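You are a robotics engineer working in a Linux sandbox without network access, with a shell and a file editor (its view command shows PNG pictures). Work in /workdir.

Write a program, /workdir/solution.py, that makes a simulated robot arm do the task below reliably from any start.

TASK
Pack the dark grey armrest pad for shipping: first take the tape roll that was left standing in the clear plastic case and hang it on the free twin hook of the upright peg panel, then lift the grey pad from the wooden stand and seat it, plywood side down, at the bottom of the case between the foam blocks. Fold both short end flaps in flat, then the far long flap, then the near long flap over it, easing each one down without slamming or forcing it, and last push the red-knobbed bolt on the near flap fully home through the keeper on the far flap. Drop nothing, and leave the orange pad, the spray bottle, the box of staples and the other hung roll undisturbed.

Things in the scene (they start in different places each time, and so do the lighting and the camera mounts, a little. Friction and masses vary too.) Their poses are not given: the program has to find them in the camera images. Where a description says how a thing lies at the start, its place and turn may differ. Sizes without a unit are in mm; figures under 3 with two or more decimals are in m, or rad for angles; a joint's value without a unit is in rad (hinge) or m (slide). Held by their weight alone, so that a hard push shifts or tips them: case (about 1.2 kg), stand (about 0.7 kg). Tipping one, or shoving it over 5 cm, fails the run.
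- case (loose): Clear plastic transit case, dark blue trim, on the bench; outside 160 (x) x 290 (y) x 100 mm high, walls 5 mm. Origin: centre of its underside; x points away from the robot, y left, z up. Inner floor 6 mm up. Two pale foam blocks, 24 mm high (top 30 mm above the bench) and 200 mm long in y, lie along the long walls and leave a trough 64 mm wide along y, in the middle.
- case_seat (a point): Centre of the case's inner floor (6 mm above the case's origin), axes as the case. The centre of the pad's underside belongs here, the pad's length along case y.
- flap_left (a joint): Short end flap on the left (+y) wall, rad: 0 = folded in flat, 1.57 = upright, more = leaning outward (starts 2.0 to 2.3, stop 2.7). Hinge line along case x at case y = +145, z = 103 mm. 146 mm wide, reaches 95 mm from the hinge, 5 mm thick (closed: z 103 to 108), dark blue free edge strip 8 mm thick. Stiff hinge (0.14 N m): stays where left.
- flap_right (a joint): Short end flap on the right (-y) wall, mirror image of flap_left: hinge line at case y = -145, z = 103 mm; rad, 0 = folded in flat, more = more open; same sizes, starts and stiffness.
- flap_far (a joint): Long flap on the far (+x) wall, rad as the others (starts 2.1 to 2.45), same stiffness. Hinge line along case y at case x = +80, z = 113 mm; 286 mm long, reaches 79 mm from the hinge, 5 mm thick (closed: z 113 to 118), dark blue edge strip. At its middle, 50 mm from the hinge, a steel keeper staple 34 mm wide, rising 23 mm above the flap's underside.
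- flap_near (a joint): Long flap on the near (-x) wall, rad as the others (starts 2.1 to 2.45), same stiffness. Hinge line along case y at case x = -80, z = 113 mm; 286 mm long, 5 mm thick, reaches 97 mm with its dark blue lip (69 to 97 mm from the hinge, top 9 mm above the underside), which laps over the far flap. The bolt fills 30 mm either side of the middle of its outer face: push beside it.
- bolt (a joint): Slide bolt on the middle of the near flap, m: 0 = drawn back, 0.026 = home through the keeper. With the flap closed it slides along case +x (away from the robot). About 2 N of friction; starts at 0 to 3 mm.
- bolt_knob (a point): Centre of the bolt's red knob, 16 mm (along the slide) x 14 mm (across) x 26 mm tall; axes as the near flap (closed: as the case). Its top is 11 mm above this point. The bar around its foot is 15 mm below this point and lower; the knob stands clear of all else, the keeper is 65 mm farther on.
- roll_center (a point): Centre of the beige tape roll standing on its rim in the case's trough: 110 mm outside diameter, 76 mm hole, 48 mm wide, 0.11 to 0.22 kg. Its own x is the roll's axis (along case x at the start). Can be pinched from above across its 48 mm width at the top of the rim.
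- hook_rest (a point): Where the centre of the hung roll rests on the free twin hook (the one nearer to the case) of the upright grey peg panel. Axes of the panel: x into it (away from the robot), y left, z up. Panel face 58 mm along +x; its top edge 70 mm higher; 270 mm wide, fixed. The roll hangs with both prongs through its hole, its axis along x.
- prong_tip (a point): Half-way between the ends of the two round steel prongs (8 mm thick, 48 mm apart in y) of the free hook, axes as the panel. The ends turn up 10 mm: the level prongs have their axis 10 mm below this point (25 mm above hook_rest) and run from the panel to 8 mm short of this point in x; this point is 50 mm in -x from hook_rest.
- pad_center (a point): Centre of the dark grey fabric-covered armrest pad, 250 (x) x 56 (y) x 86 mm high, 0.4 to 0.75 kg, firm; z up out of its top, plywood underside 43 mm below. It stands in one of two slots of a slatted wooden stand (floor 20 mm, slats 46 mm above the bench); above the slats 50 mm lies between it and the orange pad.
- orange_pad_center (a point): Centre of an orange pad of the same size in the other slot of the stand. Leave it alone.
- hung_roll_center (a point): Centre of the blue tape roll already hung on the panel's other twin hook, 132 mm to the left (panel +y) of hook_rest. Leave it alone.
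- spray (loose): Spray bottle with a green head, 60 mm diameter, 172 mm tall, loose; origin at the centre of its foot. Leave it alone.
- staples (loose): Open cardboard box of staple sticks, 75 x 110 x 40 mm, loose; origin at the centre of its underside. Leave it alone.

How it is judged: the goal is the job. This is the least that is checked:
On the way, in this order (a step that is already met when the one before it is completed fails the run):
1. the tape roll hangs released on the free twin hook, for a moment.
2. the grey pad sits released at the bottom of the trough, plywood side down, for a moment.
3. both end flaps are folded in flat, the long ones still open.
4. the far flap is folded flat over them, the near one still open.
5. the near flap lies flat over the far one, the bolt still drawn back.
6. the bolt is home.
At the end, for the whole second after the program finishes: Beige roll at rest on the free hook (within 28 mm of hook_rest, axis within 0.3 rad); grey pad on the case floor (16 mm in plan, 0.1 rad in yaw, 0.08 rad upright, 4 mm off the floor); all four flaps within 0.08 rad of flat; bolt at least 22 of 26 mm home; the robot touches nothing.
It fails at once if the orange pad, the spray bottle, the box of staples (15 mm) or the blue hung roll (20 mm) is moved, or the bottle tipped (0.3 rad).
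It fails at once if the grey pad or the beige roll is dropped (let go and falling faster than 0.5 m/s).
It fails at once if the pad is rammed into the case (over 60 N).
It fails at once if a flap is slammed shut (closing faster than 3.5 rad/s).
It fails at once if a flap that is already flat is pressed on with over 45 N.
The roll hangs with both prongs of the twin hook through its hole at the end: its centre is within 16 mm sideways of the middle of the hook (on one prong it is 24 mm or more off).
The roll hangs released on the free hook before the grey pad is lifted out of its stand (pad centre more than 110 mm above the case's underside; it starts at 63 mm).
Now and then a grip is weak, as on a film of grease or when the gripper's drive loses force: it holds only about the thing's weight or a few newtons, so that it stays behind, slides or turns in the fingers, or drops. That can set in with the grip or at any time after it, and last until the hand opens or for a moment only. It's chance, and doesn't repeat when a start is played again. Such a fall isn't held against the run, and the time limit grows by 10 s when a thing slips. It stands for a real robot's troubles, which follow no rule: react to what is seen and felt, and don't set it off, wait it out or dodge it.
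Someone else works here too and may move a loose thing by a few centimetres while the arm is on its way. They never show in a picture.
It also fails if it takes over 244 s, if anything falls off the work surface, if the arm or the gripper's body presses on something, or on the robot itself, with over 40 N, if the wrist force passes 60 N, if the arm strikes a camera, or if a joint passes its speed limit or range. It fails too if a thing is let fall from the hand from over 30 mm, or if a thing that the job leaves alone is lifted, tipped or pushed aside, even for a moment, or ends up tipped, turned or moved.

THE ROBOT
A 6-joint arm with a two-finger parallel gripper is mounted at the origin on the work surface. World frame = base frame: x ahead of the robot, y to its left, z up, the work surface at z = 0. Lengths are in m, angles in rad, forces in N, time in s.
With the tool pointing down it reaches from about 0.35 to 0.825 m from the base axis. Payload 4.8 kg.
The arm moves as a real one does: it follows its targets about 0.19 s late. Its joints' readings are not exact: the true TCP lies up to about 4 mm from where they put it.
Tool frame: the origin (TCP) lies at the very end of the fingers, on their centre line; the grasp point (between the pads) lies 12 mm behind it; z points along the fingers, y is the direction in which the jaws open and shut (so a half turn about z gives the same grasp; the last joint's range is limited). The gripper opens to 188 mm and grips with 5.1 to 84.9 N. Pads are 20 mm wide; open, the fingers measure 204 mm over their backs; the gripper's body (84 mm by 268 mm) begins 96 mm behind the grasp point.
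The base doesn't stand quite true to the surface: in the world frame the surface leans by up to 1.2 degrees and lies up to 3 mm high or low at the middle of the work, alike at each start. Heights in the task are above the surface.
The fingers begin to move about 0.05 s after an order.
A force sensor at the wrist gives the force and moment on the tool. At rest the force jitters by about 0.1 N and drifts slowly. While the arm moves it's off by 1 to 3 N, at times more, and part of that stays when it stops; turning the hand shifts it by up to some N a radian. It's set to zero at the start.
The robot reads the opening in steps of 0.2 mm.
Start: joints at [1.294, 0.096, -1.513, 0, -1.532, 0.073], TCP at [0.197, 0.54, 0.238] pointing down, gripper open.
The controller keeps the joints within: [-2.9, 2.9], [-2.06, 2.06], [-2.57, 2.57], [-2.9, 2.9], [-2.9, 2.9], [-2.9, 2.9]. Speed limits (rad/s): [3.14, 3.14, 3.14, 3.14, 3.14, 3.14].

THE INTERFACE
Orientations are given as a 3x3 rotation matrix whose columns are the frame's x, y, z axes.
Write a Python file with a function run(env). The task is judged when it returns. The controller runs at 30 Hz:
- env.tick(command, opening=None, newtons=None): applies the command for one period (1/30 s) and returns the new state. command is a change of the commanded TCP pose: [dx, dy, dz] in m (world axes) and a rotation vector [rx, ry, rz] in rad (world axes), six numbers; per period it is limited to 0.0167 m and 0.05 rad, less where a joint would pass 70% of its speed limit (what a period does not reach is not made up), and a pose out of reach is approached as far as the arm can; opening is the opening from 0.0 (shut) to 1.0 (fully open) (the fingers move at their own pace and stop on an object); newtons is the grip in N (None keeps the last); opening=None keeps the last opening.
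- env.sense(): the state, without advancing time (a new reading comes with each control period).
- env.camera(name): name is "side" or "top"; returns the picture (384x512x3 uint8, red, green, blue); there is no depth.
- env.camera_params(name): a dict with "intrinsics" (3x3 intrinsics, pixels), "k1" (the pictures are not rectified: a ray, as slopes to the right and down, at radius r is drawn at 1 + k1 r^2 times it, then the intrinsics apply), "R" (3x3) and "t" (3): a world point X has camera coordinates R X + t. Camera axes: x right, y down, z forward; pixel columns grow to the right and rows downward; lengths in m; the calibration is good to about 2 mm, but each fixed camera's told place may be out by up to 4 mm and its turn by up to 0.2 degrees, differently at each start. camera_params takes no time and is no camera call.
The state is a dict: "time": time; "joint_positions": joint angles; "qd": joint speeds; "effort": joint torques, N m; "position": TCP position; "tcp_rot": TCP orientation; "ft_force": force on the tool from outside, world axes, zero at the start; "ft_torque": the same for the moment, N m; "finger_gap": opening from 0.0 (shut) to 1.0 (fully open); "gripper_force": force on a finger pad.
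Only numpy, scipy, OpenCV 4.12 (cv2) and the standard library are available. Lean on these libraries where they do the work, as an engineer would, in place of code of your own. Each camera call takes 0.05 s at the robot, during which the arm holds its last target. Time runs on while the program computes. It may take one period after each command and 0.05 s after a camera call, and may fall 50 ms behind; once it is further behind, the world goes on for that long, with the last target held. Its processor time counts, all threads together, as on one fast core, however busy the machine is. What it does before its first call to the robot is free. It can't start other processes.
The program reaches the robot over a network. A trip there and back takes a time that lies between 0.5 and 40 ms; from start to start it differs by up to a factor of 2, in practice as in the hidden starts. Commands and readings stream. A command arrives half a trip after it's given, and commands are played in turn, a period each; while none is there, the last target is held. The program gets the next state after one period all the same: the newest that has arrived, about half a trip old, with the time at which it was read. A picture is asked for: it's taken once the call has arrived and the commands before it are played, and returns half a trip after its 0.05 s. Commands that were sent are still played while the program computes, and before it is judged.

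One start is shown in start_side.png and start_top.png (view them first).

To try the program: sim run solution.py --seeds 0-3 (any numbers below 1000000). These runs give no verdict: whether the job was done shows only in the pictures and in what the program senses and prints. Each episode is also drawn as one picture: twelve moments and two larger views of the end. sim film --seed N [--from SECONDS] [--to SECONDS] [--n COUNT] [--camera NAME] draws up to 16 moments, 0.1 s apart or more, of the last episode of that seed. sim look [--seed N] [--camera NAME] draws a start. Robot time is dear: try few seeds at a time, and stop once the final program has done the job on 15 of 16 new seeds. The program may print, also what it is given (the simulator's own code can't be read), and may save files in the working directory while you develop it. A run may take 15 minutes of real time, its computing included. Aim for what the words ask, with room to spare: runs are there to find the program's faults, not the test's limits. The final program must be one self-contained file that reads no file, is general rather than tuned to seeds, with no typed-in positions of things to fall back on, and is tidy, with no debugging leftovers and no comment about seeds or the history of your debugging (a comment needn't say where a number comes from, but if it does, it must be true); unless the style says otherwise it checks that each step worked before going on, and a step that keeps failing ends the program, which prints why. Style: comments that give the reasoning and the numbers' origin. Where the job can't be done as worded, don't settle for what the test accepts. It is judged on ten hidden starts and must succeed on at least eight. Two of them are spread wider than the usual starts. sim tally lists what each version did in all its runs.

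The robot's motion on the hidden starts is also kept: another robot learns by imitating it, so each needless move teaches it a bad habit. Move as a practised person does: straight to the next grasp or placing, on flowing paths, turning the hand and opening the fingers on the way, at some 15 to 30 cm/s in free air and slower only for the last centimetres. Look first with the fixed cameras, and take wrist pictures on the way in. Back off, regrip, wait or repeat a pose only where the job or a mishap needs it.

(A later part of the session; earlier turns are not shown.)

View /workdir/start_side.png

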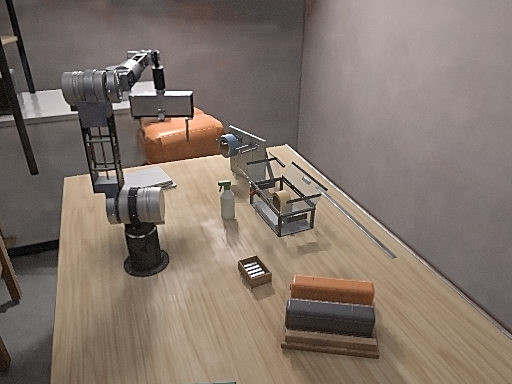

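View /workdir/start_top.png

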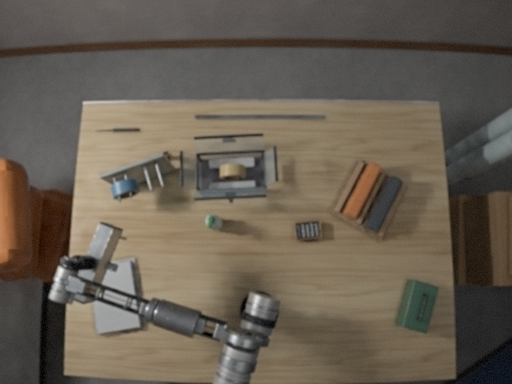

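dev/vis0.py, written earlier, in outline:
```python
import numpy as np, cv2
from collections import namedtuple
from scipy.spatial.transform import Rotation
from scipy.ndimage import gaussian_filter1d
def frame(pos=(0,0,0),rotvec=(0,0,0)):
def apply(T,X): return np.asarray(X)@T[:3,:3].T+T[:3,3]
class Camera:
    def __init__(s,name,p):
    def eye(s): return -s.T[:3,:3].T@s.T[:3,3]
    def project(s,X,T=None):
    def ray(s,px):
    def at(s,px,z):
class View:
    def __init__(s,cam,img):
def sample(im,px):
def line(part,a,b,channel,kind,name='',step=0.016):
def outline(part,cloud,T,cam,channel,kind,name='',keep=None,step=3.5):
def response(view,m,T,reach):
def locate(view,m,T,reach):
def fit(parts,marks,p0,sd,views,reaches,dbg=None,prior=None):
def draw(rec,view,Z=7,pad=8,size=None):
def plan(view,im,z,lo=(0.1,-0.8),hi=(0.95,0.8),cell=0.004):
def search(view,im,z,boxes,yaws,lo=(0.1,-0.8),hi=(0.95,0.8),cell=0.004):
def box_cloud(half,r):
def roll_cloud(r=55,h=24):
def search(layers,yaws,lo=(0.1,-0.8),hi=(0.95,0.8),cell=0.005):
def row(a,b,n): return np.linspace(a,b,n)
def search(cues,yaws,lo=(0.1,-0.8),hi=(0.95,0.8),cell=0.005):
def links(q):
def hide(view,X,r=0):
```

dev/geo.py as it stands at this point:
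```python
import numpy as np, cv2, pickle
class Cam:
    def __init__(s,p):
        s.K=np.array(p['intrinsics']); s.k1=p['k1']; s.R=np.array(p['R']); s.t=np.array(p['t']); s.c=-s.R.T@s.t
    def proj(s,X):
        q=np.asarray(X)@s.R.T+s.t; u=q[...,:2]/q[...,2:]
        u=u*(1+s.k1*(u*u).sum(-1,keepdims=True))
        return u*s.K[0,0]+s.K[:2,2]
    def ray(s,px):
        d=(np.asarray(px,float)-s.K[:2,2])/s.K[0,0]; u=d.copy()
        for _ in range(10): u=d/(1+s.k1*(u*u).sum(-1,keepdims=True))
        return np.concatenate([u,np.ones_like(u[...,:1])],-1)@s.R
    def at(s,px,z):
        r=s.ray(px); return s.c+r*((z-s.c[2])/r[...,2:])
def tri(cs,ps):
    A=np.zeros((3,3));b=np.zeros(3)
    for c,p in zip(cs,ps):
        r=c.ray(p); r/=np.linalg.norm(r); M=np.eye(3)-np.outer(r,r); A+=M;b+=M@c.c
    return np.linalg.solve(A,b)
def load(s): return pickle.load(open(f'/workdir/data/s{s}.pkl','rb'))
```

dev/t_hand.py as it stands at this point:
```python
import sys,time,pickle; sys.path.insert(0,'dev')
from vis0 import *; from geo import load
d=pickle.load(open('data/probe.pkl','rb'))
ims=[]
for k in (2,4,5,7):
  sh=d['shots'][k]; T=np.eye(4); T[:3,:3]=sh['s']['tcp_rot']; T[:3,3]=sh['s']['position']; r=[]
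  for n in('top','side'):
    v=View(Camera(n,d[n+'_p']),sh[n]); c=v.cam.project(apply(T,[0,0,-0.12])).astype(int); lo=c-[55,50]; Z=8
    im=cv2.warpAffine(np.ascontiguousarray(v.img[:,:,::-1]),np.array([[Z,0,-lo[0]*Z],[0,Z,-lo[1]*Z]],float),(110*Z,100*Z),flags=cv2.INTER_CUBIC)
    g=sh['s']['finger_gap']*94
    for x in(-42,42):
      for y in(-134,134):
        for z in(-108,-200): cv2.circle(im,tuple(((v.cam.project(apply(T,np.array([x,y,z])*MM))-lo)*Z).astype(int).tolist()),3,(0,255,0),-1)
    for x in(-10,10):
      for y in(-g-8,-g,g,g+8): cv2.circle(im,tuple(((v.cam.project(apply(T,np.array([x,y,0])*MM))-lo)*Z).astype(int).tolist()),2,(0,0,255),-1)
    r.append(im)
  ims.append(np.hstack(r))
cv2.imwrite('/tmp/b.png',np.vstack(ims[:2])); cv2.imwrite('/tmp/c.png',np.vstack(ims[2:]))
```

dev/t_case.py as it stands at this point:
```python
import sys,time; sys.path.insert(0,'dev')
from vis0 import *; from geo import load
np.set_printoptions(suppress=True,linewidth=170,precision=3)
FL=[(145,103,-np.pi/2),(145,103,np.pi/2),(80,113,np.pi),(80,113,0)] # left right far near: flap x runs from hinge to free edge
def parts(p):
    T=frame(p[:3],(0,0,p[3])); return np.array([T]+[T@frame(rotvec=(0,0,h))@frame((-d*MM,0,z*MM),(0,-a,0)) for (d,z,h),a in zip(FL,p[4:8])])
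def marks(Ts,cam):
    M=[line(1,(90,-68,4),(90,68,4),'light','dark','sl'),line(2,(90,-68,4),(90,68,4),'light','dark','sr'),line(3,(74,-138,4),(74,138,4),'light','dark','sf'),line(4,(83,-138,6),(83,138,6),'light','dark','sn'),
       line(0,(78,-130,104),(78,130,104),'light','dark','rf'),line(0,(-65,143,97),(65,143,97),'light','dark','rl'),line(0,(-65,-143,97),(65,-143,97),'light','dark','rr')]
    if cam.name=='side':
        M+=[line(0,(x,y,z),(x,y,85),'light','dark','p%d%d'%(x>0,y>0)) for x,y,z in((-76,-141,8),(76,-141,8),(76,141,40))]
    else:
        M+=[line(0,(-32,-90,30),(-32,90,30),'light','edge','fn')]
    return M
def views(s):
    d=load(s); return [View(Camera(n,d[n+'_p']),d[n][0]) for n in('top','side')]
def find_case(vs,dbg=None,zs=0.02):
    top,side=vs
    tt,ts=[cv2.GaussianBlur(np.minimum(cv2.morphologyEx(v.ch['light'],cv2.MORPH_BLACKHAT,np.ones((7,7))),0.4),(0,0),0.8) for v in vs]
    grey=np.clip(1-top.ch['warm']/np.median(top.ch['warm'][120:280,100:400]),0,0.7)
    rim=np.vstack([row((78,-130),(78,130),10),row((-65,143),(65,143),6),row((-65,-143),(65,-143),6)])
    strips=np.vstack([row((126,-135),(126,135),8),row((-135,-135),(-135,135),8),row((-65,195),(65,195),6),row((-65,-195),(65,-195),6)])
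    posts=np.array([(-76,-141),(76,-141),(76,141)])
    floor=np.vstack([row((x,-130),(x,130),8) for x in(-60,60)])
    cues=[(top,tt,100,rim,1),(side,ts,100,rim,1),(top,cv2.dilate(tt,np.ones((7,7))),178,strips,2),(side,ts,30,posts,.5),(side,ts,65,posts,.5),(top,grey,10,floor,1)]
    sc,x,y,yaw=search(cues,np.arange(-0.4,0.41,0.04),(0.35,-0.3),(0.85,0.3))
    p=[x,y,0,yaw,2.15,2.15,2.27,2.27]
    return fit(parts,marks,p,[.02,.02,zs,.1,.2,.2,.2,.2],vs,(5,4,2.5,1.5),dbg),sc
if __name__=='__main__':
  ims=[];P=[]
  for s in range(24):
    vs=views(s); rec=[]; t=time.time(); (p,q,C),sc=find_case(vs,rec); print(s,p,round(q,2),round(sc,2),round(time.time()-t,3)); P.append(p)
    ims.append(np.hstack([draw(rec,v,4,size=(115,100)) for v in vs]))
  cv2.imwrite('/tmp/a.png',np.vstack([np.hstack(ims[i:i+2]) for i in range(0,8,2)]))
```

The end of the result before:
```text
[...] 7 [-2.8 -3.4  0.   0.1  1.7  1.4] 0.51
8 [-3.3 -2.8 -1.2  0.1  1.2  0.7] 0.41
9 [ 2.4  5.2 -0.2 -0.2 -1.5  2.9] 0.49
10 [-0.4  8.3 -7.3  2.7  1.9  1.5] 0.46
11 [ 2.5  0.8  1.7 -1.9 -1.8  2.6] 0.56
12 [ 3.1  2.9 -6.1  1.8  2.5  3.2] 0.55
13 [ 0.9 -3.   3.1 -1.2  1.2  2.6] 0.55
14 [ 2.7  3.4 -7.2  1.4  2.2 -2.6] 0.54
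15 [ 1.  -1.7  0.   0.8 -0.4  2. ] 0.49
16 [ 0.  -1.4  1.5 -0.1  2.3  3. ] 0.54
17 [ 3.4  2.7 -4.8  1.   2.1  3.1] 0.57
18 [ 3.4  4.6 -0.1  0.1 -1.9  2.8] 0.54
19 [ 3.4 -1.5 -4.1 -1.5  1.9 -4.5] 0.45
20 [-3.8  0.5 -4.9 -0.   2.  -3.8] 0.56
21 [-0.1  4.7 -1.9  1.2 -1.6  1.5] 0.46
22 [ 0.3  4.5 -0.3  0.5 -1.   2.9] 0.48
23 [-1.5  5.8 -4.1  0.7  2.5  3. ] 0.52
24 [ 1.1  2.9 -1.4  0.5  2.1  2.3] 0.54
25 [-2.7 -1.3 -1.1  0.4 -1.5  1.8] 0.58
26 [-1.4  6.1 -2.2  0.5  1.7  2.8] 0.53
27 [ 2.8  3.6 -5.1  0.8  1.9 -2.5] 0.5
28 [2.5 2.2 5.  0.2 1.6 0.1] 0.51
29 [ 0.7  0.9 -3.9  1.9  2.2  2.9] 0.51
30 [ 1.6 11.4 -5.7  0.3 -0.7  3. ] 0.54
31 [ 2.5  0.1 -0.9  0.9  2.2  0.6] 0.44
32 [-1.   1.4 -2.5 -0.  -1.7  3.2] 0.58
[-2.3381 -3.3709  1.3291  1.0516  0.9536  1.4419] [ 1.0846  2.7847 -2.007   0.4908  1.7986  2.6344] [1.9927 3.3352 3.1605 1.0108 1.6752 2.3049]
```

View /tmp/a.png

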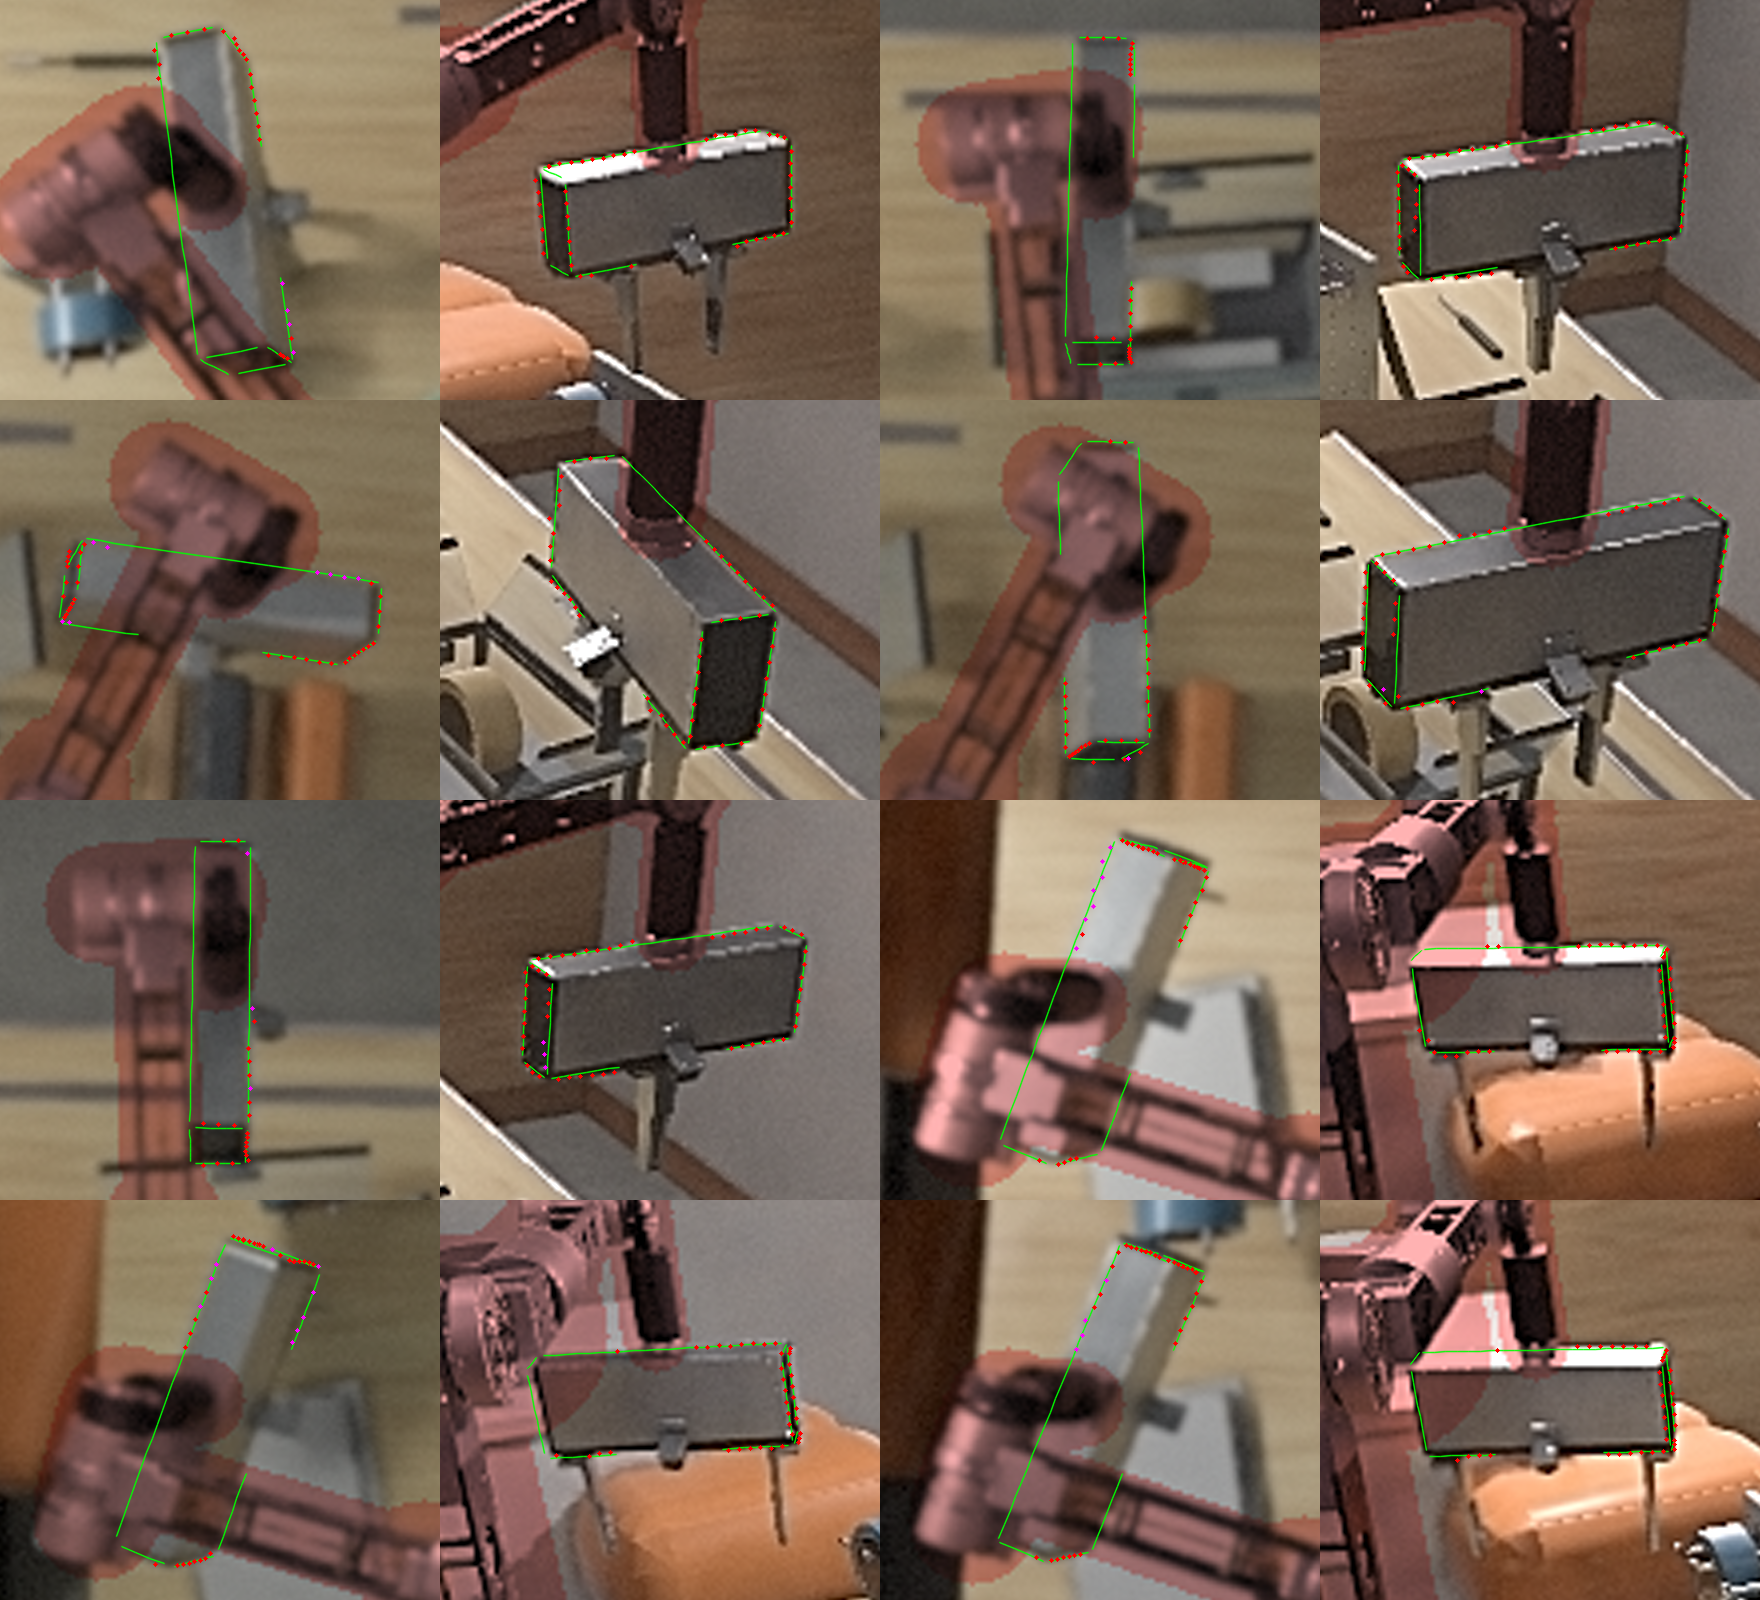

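```bash
cd /workdir; cat > dev/m1.py <<'E'
import sys,time,pickle; sys.path.insert(0,'dev')
from vis0 import *; from geo import load
np.set_printoptions(suppress=True,linewidth=170,precision=4)
def step(part,a,b,out,T,cam,channel,sign=1,name='',**kw):
    """edge where the channel rises (sign 1) in direction out"""
    A,B,O=cam.project(apply(T,np.array([a,b,np.add(a,out)])*MM)); t,o=B-A,O-A
    return line(part,a,b,channel,'rise' if sign*(t[1]*o[0]-t[0]*o[1])>0 else 'fall',name,**kw)
HX,HY,Z0,Z1=24.5,133.5,-127,-223
def hand_marks(Ts,cam):
    T=Ts[0]; eye=apply(np.linalg.inv(T),cam.eye)/MM; sx=np.sign(eye[0]); M=[]; kw=dict(step=0.012)
    for s in(-1,1):
        y=s*HY; facing=(s*eye[1]-HY)/np.linalg.norm(eye)
        if cam.name=='side':
            if facing>0.2:
                M+=[step(0,(-sx*HX,y,Z0-8),(-sx*HX,y,Z1+8),(-sx,0,0),T,cam,'lin',name='capout',**kw),step(0,(sx*HX,y-s*3,Z0-8),(sx*HX,y-s*3,Z1+8),(0,-s,0),T,cam,'lin',name='capin',**kw)]
            else: M.append(line(0,(sx*HX,y-s*1.5,Z0-8),(sx*HX,y-s*1.5,Z1+8),'lin','dark','cap',**kw))
            M+=[line(0,(sx*HX,s*60,Z0),(sx*HX,s*125,Z0),'lin','dark','rail',**kw),line(0,(-sx*HX,s*50,Z1),(-sx*HX,s*125,Z1),'lin','edge','top',**kw)]
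            u=np.array([eye[1],-eye[0],0]); u=s*u/np.linalg.norm(u)
            M.append(step(0,u*23.5+(0,0,-250),u*23.5+(0,0,-315),u,T,cam,'lin',name='tube',**kw))
        else:
            kw=dict(step=0.008)
            if facing>0.12:
                M+=[step(0,(-20,y,Z0),(20,y,Z0),(0,s,0),T,cam,'lin',name='capout',**kw),step(0,(-20,y-s*3,Z1),(20,y-s*3,Z1),(0,-s,0),T,cam,'lin',name='capin',**kw)]
            else: M.append(line(0,(-20,y-s*1.5,Z1),(20,y-s*1.5,Z1),'lin','dark','cap',**kw))
            x=s*HX
            M.append(step(0,(x,-125,Z1),(x,125,Z1),(s,0,0),T,cam,'rb',name='side%d'%(s*eye[0]>HX),**kw))
    return M
def resid(rec,acc):
    for v,m,px,n,w,off,T in rec:
        if w.sum()>1.5: acc.setdefault((v.cam.name,m.name,m.kind),[]).append((np.median(off[w>0.1]) if (w>0.1).any() else 0,w.mean()))
def report(acc):
    for k in sorted(acc): a=np.array(acc[k]); print(k,len(a),'med %.2f mad %.2f sd %.2f w %.2f'%(np.median(a[:,0]),1.48*np.median(abs(a[:,0]-np.median(a[:,0]))),a[:,0].std(),a[:,1].mean()))
def hand_shift(v,T,rec=None):
    p,q,C=fit(lambda p:(frame(p)@T)[None],hand_marks,np.zeros(3),[.006]*3,[v],(3,2,1.5),rec)
    c=apply(T,[0,0,-0.18]); return v.cam.project(c+p)-v.cam.project(c),q,p
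if __name__=='__main__':
  d=pickle.load(open('data/probe.pkl','rb')); ims=[]
  items=[(d,sh,sh['s']) for sh in d['shots']]+[(x,{n:x[n][0] for n in('top','side')},x['s']) for x in map(load,range(24))]
  P=[];acc={}
  for k,(dd,sh,st) in enumerate(items):
    vs=[View(Camera(n,dd[n+'_p']),sh[n]) for n in('top','side')]; o=[];r=[]
    for v in vs:
        T=hide_arm(v,st['joint_positions'])
        if v.cam.name=='side': v.hidden[:]=0
        rec=[]; s,q,p=hand_shift(v,T,rec); o+=[*s,q]; resid(rec,acc); r.append(draw(rec,v,4,size=(110,100)))
    print(k,np.round(o,2)); P.append(o); ims.append(np.hstack(r))
  P=np.array(P); print(np.median(P[:9],0),np.median(P[9:],0),P[9:].std(0)); report(acc)
  cv2.imwrite('/tmp/a.png',np.vstack([np.hstack([ims[i],ims[j]]) for i,j in((1,2),(4,5),(7,9),(10,11))]))
E
python3 dev/m1.py
```

View /tmp/a.png

```text
0 [ 0.02  0.4   0.28 -0.75 -0.96  0.96]
1 [ 1.1   0.83  0.14 -0.44 -0.55  0.98]
2 [ 1.08 -0.05  0.2  -0.25 -0.47  0.87]
3 [ 0.23  0.48  0.27 -0.02 -0.14  0.9 ]
4 [0.43 0.88 0.33 0.09 0.04 0.89]
5 [ 1.08  0.66  0.21 -0.23  0.46  0.85]
6 [ 0.83  0.84  0.11 -0.25 -0.62  0.87]
7 [ 1.04  0.62  0.2  -0.19  0.15  0.81]
8 [ 0.68  0.97  0.13 -0.24  0.38  0.71]
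9 [-1.18 -1.86  0.28  0.78 -0.87  1.  ]
10 [-2.14 -0.23  0.29  0.81  0.67  0.8 ]
11 [-1.01 -1.96  0.26  0.61 -1.16  0.8 ]
12 [-0.06 -0.78  0.23  1.18  0.7   0.95]
13 [-0.28 -0.1   0.24 -0.2  -0.71  0.91]
14 [-0.43 -0.79  0.31 -0.17 -0.78  0.9 ]
15 [ 0.26  0.2   0.39  1.13 -0.5   0.86]
16 [-0.18 -0.03  0.28 -0.52 -0.63  0.91]
17 [-0.5  -1.26  0.27  0.99  0.27  0.99]
18 [-0.83 -2.04  0.3  -0.93 -0.81  0.97]
19 [-0.27 -1.11  0.31  0.22 -2.04  1.  ]
20 [-0.51  1.13  0.24  0.3  -1.38  1.  ]
21 [-0.74 -1.54  0.31 -1.58 -0.03  0.83]
22 [-0.91 -1.57  0.31 -0.13 -0.76  0.98]
23 [-1.18  0.16  0.3  -0.23  0.23  0.91]
24 [-1.18 -0.57  0.28  0.17 -0.08  0.89]
25 [ 0.88 -0.68  0.33 -0.28 -0.02  0.97]
26 [-2.08  0.42  0.23  0.11 -0.28  0.96]
27 [-0.8  -0.63  0.33  0.49  1.82  0.68]
28 [-1.36 -0.78  0.22  0.24 -0.85  0.87]
29 [ 0.25 -0.34  0.28  0.63  0.35  0.89]
30 [-2.5  -1.92  0.24  0.56  0.08  0.98]
31 [-0.46 -0.37  0.35  0.19 -0.69  0.87]
32 [-0.09 -1.35  0.23 -0.78  0.04  0.98]
[ 0.8329  0.6563  0.1978 -0.2357 -0.1373  0.8679] [-0.6231 -0.732   0.2791  0.2023 -0.3895  0.913 ] [0.7759 0.8162 0.0422 0.6596 0.7813 0.0779]
('side', 'cap', 'dark') 58 med -0.08 mad 0.46 sd 0.41 w 0.99
('side', 'capin', 'fall') 6 med -0.81 mad 0.12 sd 0.11 w 1.00
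('side', 'capin', 'rise') 2 med -0.10 mad 0.00 sd 0.00 w 1.00
('side', 'capout', 'fall') 2 med -0.16 mad 0.05 sd 0.04 w 1.00
('side', 'capout', 'rise') 6 med 0.02 mad 0.03 sd 0.03 w 1.00
('side', 'rail', 'dark') 64 med 0.08 mad 0.25 sd 0.29 w 1.00
('side', 'top', 'edge') 66 med 0.16 mad 0.20 sd 0.26 w 0.94
('side', 'tube', 'fall') 33 med 0.64 mad 0.25 sd 0.26 w 0.99
('side', 'tube', 'rise') 33 med 0.02 mad 0.21 sd 0.24 w 1.00
('top', 'cap', 'dark') 58 med -0.04 mad 0.25 sd 0.51 w 0.75
('top', 'capin', 'fall') 4 med -0.07 mad 0.02 sd 0.01 w 0.80
('top', 'capout', 'rise') 4 med 0.13 mad 0.11 sd 0.24 w 0.77
('top', 'side0', 'fall') 3 med -0.12 mad 0.06 sd 0.06 w 0.17
('top', 'side0', 'rise') 28 med 0.14 mad 0.07 sd 0.15 w 0.32
('top', 'side1', 'fall') 29 med -0.63 mad 0.39 sd 0.36 w 0.22
```

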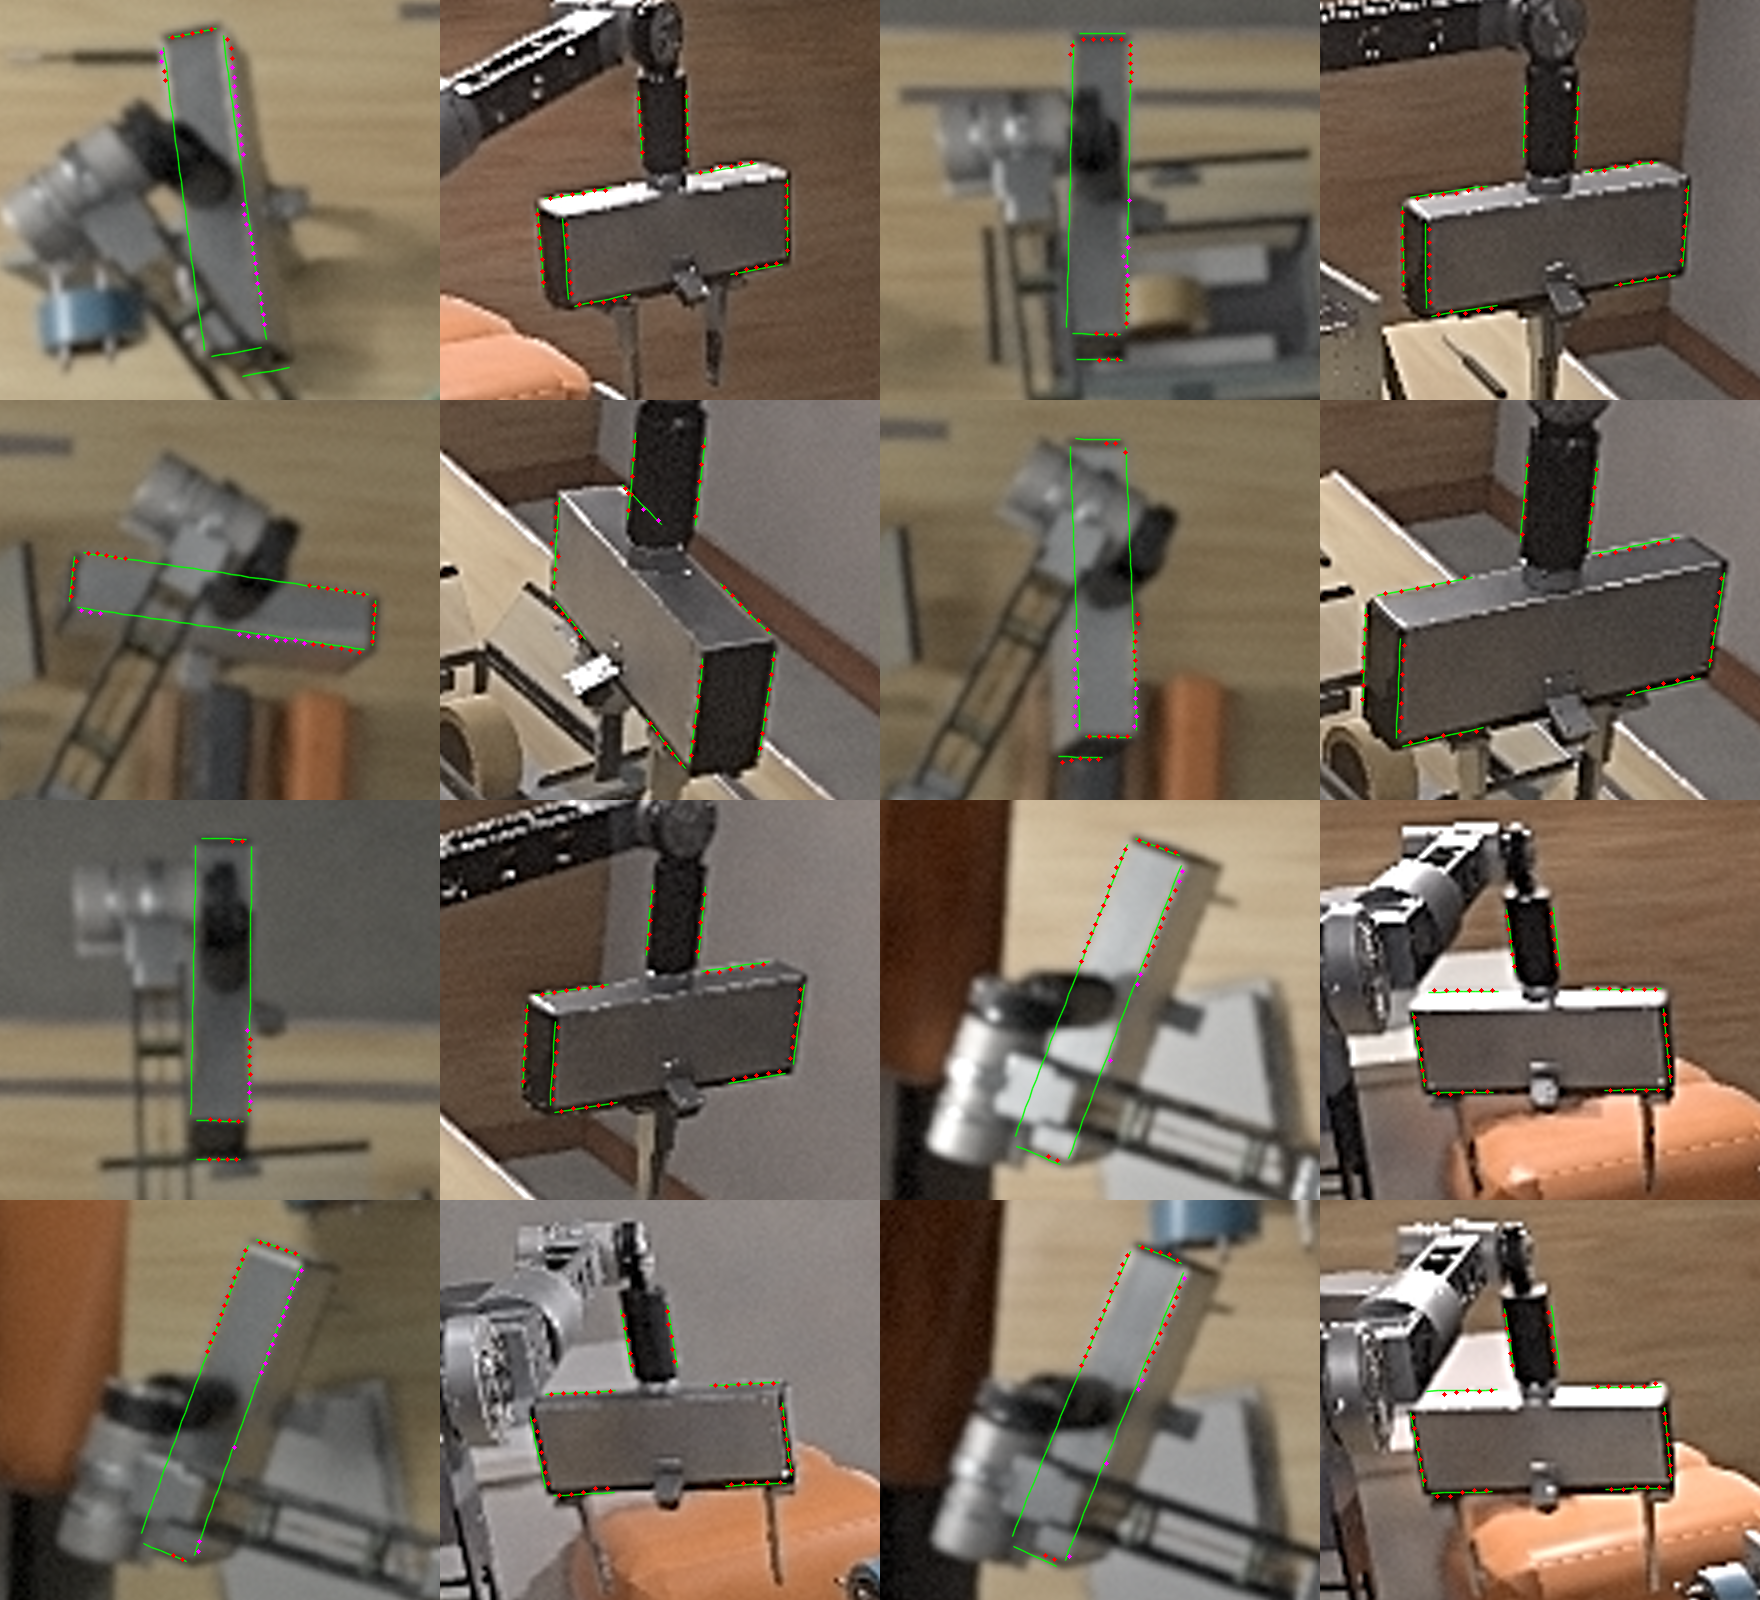

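```bash
cd /workdir; cat > dev/probe2.py <<'E'
import numpy as np, pickle
from scipy.spatial.transform import Rotation as Rot
def down(yaw): return Rot.from_euler('z',yaw).as_matrix()@np.array([[0,1,0],[1,0,0],[0,0,-1.]])
def run(env):
    s=env.sense(); P=s['position'].copy(); R=s['tcp_rot'].copy(); log=[]; shots=[]
    def tick(p,r,o=None):
        nonlocal P,R
        st=env.tick(np.r_[p-P,Rot.from_matrix(r@R.T).as_rotvec()],o); P,R=p,r
        log.append(dict(st,P=P,R=R,o=o)); return st
    def shot(): shots.append(dict(top=env.camera('top'),side=env.camera('side'),s=env.sense()))
    def go(p,r,o=None,v=0.3,wait=0):
        p=np.array(p); p0,r0=P,R; w=Rot.from_matrix(r@r0.T).as_rotvec()
        n=int(30*1.5*max(np.linalg.norm(p-p0)/v,np.linalg.norm(w)/0.9))+4
        for i in range(1,n+1):
            u=i/n;u=u*u*(3-2*u); tick(p0+u*(p-p0),Rot.from_rotvec(u*w).as_matrix()@r0,o)
        for i in range(wait): tick(P,R)
    def touch(x,y,yaw,zup=0.25):
        go([x,y,P[2]],down(yaw),0); go([x,y,0.022],down(yaw),0,wait=12); f0=log[-1]['ft_force'][2]; k=len(log)
        while P[2]>-0.03:
            st=tick(P-[0,0,0.0004],R)
            if st['ft_force'][2]-f0>3: break
        for i in range(20):
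            st=tick(P,R)
            if st['ft_force'][2]-f0>35: break
        print('touch',x,y); 
        for l in log[-26:]: print('  ',(l['P']*1e3).round(2)[2],(l['position']*1e3).round(2),(l['ft_force']).round(1),l['ft_torque'].round(2))
        shot(); go([x,y,zup],R)
    shot()
    for i in range(45): tick(P,R)
    shot()
    go([0.25,0.33,0.3],down(-0.35),0); touch(0.25,0.33,-0.35,0.3)
    c=np.array([0.6,-0.03,0.24])
    go(c+[0,0.05,0.06],down(0))
    for d in([0,.03,0],[0,-.03,0],[.03,0,0],[-.03,0,0],[0,0,.03],[0,0,-.03]):
        go(c+d,down(0)); go(c,down(0),v=0.08,wait=20); shot()
    touch(0.76,0.25,0); touch(0.70,-0.40,0); touch(0.33,-0.08,-1.57,0.05)
    pickle.dump(dict(log=log,shots=shots,top_p=env.camera_params('top'),side_p=env.camera_params('side')),open('/workdir/data/probe2.pkl','wb'))
E
sim run dev/probe2.py --seeds 4; python3 - <<'E'
import sys; sys.path.insert(0,'dev')
from m1 import *
d=pickle.load(open('data/probe2.pkl','rb'))
for k,sh in enumerate(d['shots']):
    st=sh['s']; o=[]
    for n in('top','side'):
        v=View(Camera(n,d[n+'_p']),sh[n]); T=hide_arm(v,st['joint_positions'])
        if n=='side': v.hidden[:]=0
        s,q,p=hand_shift(v,T); o+=[*s,q]
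    print(k,(st['position']*1e3).round(1),np.round(o,2))
E
```

```text
seed 4: ran (49.7 s, 0.07 s of it while the program computed)
  peaks (forces smoothed over 0.04 s; joint_speed as a share of its limit): {'wrist_N': 22.03, 'joint_speed': 0.33}
  printed:
    touch 0.25 0.33
       -2.0 [253.31 327.66   0.66] [ 0.3 -0.1  0.3] [ 0.   -0.    0.01]
       -2.4 [2.5332e+02 3.2767e+02 2.8000e-01] [ 0.4 -0.2  0.3] [ 0.03 -0.    0.01]
       -2.8 [ 2.5331e+02  3.2766e+02 -1.2000e-01] [ 0.7 -0.2  0.1] [ 0.01 -0.03  0.  ]
       -3.2 [253.31 327.66  -0.54] [ 0.6 -0.   0.1] [-0.01 -0.04  0.  ]
       -3.6 [253.31 327.67  -0.92] [ 0.7 -0.   0.2] [ 0.01 -0.03  0.01]
       -4.0 [253.32 327.65  -1.26] [ 0.2 -0.1  4.3] [-0.01  0.12  0.01]
       -4.0 [253.31 327.66  -1.29] [-0.6 -0.8  6.9] [-0.16  0.25  0.01]
       -4.0 [253.32 327.68  -1.31] [-0.6 -1.6  9.7] [-0.4   0.41  0.03]
       -4.0 [253.33 327.69  -1.32] [-1.1 -2.  11.9] [-0.55  0.53 -0.  ]
       -4.0 [253.32 327.69  -1.35] [-1.5 -2.5 13.7] [-0.66  0.62  0.01]
       -4.0 [253.32 327.7   -1.35] [-1.8 -2.8 15.2] [-0.73  0.69  0.01]
       -4.0 [253.33 327.7   -1.37] [-2.  -2.9 16. ] [-0.8   0.74  0.01]
       -4.0 [253.34 327.71  -1.36] [-2.1 -3.1 16.3] [-0.84  0.76  0.01]
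       -4.0 [253.33 327.7   -1.38] [-2.3 -3.2 17. ] [-0.85  0.8  -0.01]
       -4.0 [253.32 327.7   -1.39] [-2.5 -3.4 17.3] [-0.86  0.81  0.  ]
       -4.0 [253.33 327.7   -1.39] [-2.4 -3.3 17.6] [-0.88  0.83  0.01]
       -4.0 [253.33 327.71  -1.39] [-2.3 -3.5 17.6] [-0.89  0.83  0.  ]
       -4.0 [253.33 327.7   -1.38] [-2.6 -3.6 17.6] [-0.89  0.83  0.  ]
       -4.0 [253.33 327.72  -1.38] [-2.5 -3.6 17.7] [-0.91  0.83 -0.  ]
       -4.0 [253.33 327.7   -1.39] [-2.4 -3.5 17.8] [-0.91  0.84  0.  ]
       -4.0 [253.32 327.7   -1.4 ] [-2.5 -3.5 17.9] [-0.91  0.83 -0.  ]
       -4.0 [253.33 327.7   -1.4 ] [-2.6 -3.5 18. ] [-0.92  0.85  0.01]
       -4.0 [253.32 327.7   -1.4 ] [-2.5 -3.4 18.1] [-0.92  0.85  0.01]
       -4.0 [253.33 327.7   -1.39] [-2.5 -3.6 17.9] [-0.91  0.84  0.01]
       -4.0 [253.33 327.7   -1.39] [-2.4 -3.7 17.9] [-0.92  0.85  0.  ]
       -4.0 [253.33 327.69  -1.39] [-2.4 -3.4 17.8] [-0.92  0.85  0.01]
    touch 0.76 0.25
       -7.2 [763.34 247.49  -4.53] [ 0.5 -0.3  0. ] [ 0.01 -0.    0.01]
       -7.6 [763.36 247.48  -4.92] [ 0.6 -0.2  0.2] [ 0.01  0.01 -0.  ]
       -8.0 [763.37 247.5   -5.31] [ 0.2 -0.2  0.4] [-0.   -0.01  0.01]
       -8.4 [763.35 247.52  -5.7 ] [ 0.2 -0.1  0.4] [ 0.02 -0.01  0.  ]
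       -8.8 [763.33 247.48  -6.15] [ 0.2 -0.2  0.6] [ 0.01  0.   -0.01]
       -9.2 [763.37 247.5   -6.37] [-0.2 -0.1  3.6] [0.04 0.18 0.01]
       -9.2 [763.44 247.52  -6.37] [-0.3 -0.2  3.1] [-0.04  0.2   0.01]
       -9.2 [763.45 247.52  -6.38] [-0.8 -0.7  3.8] [-0.05  0.3   0.01]
       -9.2 [763.44 247.52  -6.43] [-1.4 -0.4  5.8] [-0.05  0.46  0.  ]
       -9.2 [763.44 247.52  -6.43] [-1.7 -0.4  7.2] [-0.08  0.57 -0.  ]
       -9.2 [763.44 247.52  -6.45] [-2.1 -0.5  7.5] [-0.09  0.62  0.  ]
       -9.2 [763.46 247.52  -6.43] [-2.2 -0.6  7.9] [-0.11  0.66  0.  ]
       -9.2 [763.44 247.51  -6.46] [-2.2 -0.6  8. ] [-0.1   0.68  0.  ]
       -9.2 [763.45 247.52  -6.45] [-2.5 -0.8  8.3] [-0.09  0.72 -0.02]
       -9.2 [763.44 247.5   -6.46] [-2.7 -0.8  8.2] [-0.11  0.72 -0.01]
       -9.2 [763.44 247.53  -6.46] [-2.5 -0.5  8.3] [-0.1   0.74  0.01]
       -9.2 [763.45 247.51  -6.44] [-2.6 -0.7  8.6] [-0.11  0.74 -0.01]
       -9.2 [763.44 247.52  -6.46] [-2.6 -0.8  8.4] [-0.11  0.75  0.  ]
       -9.2 [763.44 247.51  -6.46] [-2.4 -0.6  8.5] [-0.12  0.76  0.01]
       -9.2 [763.45 247.53  -6.46] [-2.4 -0.5  8.6] [-0.12  0.75  0.01]
       -9.2 [763.45 247.52  -6.45] [-2.6 -0.5  8.6] [-0.11  0.76 -0.01]
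       -9.2 [763.44 247.52  -6.47] [-2.5 -0.4  8.4] [-0.13  0.75  0.  ]
       -9.2 [763.46 247.52  -6.44] [-2.5 -0.7  8.5] [-0.12  0.76 -0.01]
       -9.2 [763.44 247.52  -6.47] [-2.7 -0.5  8.6] [-0.12  0.76 -0.  ]
       -9.2 [763.45 247.52  -6.46] [-2.6 -0.7  8.6] [-0.12  0.75 -0.  ]
       -9.2 [763.45 247.5   -6.46] [-2.7 -0.6  8.4] [-0.13  0.75  0.01]
    touch 0.7 -0.4
       -4.8 [ 703.12 -402.59   -2.15] [ 0.4 -0.2  0.5] [ 0.02 -0.    0.  ]
       -5.2 [ 703.11 -402.59   -2.55] [ 0.4 -0.2 -0. ] [ 0.02 -0.03 -0.01]
       -5.6 [ 703.12 -402.6    -2.95] [ 0.2 -0.4  0.3] [ 0.02 -0.01  0.  ]
       -6.0 [ 703.11 -402.6    -3.34] [ 0.3 -0.2  0.2] [ 0.   -0.01 -0.  ]
       -6.4 [ 703.13 -402.59   -3.74] [0.4 0.  0.1] [ 0.02 -0.01  0.01]
       -6.8 [ 703.11 -402.59   -4.08] [0.3 0.2 4.3] [ 0.14  0.03 -0.01]
       -6.8 [ 703.15 -402.62   -4.03] [0.2 0.3 2. ] [ 0.09  0.16 -0.  ]
       -6.8 [ 703.15 -402.63   -4.05] [-0.5  0.7  3.9] [0.22 0.27 0.  ]
       -6.8 [ 703.15 -402.63   -4.09] [-0.9  0.8  6. ] [ 0.32  0.37 -0.  ]
       -6.8 [ 703.15 -402.62   -4.11] [-1.1  1.2  6.6] [0.35 0.45 0.01]
       -6.8 [ 703.15 -402.62   -4.12] [-1.3  1.2  7.4] [ 0.41  0.49 -0.  ]
       -6.8 [ 703.15 -402.62   -4.12] [-1.8  1.4  7.7] [ 0.42  0.54 -0.  ]
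       -6.8 [ 703.14 -402.63   -4.14] [-1.6  1.5  7.8] [ 0.43  0.57 -0.01]
       -6.8 [ 703.16 -402.61   -4.12] [-1.4  1.5  8. ] [ 0.47  0.57 -0.  ]
       -6.8 [ 703.14 -402.63   -4.14] [-1.7  1.5  8.1] [ 0.45  0.59 -0.  ]
       -6.8 [ 703.15 -402.62   -4.14] [-1.6  1.5  8.3] [ 0.47  0.58 -0.02]
       -6.8 [ 703.16 -402.61   -4.12] [-2.   1.6  8.3] [ 0.48  0.6  -0.02]
       -6.8 [ 703.15 -402.63   -4.13] [-1.7  1.7  8.5] [ 0.48  0.61 -0.01]
       -6.8 [ 703.15 -402.62   -4.13] [-1.8  1.7  8.4] [ 0.48  0.6  -0.02]
       -6.8 [ 703.15 -402.63   -4.14] [-2.1  1.5  8.4] [ 0.47  0.61 -0.01]
       -6.8 [ 703.14 -402.63   -4.14] [-1.7  1.7  8.3] [ 0.48  0.62 -0.01]
       -6.8 [ 703.16 -402.62   -4.14] [-2.   1.6  8.3] [ 0.47  0.61 -0.  ]
       -6.8 [ 703.15 -402.62   -4.13] [-1.9  1.5  8.6] [0.47 0.61 0.  ]
       -6.8 [ 703.15 -402.63   -4.14] [-2.1  1.7  8.2] [ 0.48  0.61 -0.02]
       -6.8 [ 703.15 -402.62   -4.13] [-2.   1.3  8.4] [ 0.49  0.61 -0.01]
       -6.8 [ 703.14 -402.64   -4.14] [-1.9  1.4  8. ] [ 0.47  0.6  -0.  ]
    touch 0.33 -0.08
       -2.4 [ 3.3327e+02 -8.2330e+01  2.6000e-01] [ 0.3  0.6 -0.2] [ 0.02 -0.02 -0.01]
       -2.8 [ 3.3327e+02 -8.2330e+01 -1.4000e-01] [0.6 0.2 0.2] [ 0.02 -0.02 -0.01]
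       -3.2 [333.26 -82.33  -0.55] [0.8 0.5 0.1] [ 0.01 -0.03  0.  ]
       -3.6 [333.27 -82.33  -0.95] [ 0.5  0.3 -0.3] [ 0.02 -0.03 -0.01]
       -4.0 [333.27 -82.33  -1.34] [0.3 0.4 0.1] [ 0.02 -0.04 -0.01]
       -4.4 [333.32 -82.34  -1.41] [-0.6  0.7  3.6] [0.15 0.31 0.01]
       -4.4 [333.3  -82.35  -1.47] [-1.7  1.2  7.5] [0.27 0.54 0.  ]
       -4.4 [333.28 -82.34  -1.51] [-2.4  1.6 11.3] [0.35 0.75 0.01]
       -4.4 [333.29 -82.36  -1.53] [-3.   2.2 13.9] [ 0.52  0.91 -0.  ]
       -4.4 [333.3  -82.36  -1.53] [-3.7  2.5 15.8] [ 0.59  1.03 -0.  ]
       -4.4 [333.3  -82.36  -1.55] [-4.   2.9 17.6] [ 0.63  1.12 -0.  ]
       -4.4 [333.29 -82.35  -1.56] [-4.3  3.  18.9] [0.71 1.2  0.  ]
       -4.4 [333.29 -82.35  -1.57] [-4.5  3.1 19.5] [ 0.74  1.24 -0.02]
       -4.4 [333.3  -82.36  -1.57] [-4.8  3.2 20.2] [ 0.73  1.29 -0.01]
       -4.4 [333.3  -82.36  -1.57] [-4.9  3.2 20.3] [ 0.74  1.31 -0.  ]
       -4.4 [333.3  -82.36  -1.58] [-4.8  3.1 20.6] [ 0.76  1.34 -0.  ]
       -4.4 [333.29 -82.36  -1.58] [-5.2  3.3 21. ] [ 0.77  1.36 -0.02]
       -4.4 [333.29 -82.36  -1.57] [-5.   3.4 20.9] [ 0.76  1.37 -0.01]
       -4.4 [333.3  -82.35  -1.58] [-5.   3.2 20.8] [0.76 1.38 0.01]
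       -4.4 [333.29 -82.36  -1.58] [-5.3  3.4 21.1] [ 0.77  1.38 -0.02]
       -4.4 [333.3  -82.36  -1.58] [-5.2  3.2 21.1] [ 0.77  1.37 -0.01]
       -4.4 [333.3  -82.36  -1.58] [-5.1  3.3 21.1] [ 0.75  1.38 -0.01]
       -4.4 [333.29 -82.35  -1.58] [-5.3  3.3 21.2] [ 0.78  1.37 -0.02]
       -4.4 [333.3  -82.36  -1.57] [-5.1  3.2 21.2] [ 0.76  1.38 -0.  ]
       -4.4 [333.3  -82.35  -1.58] [-5.1  3.1 21.3] [ 0.77  1.38 -0.01]
       -4.4 [333.29 -82.36  -1.59] [-5.1  3.2 21.1] [ 0.77  1.39 -0.  ]
seed 4 drawn, picture: /workdir/pics/film_28_4.png
1 run
0 [193.8 542.5 238.2] [-0.27 -0.1   0.24 -0.22 -0.69  0.9 ]
1 [193.8 542.5 238.2] [-0.22 -0.09  0.24 -0.21 -0.63  0.95]
2 [253.3 327.7  -1.4] [-0.31  0.1   0.19 -0.43 -0.4   0.83]
3 [602.9 -32.7 240.3] [ 0.79  0.96  0.16 -0.27 -0.4   0.91]
4 [603.3 -31.5 240.4] [ 0.66  0.96  0.17 -0.31 -0.45  0.92]
5 [603.2 -33.  240.4] [ 0.79  0.89  0.18 -0.24 -0.4   0.87]
6 [603.3 -32.1 240.4] [ 0.7   1.02  0.16 -0.2  -0.46  0.94]
7 [603.3 -32.4 240.3] [ 0.68  0.95  0.16 -0.24 -0.41  0.89]
8 [603.2 -32.4 240.3] [ 0.77  0.99  0.16 -0.13 -0.44  0.98]
9 [763.5 247.5  -6.5] [ 1.55  0.62  0.18 -0.17 -0.45  0.92]
10 [ 703.1 -402.6   -4.2] [ 1.14  0.74  0.23 -0.32  0.45  0.79]
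11 [333.3 -82.4  -1.6] [-0.2   0.55  0.29 -0.02  0.39  0.7 ]
```

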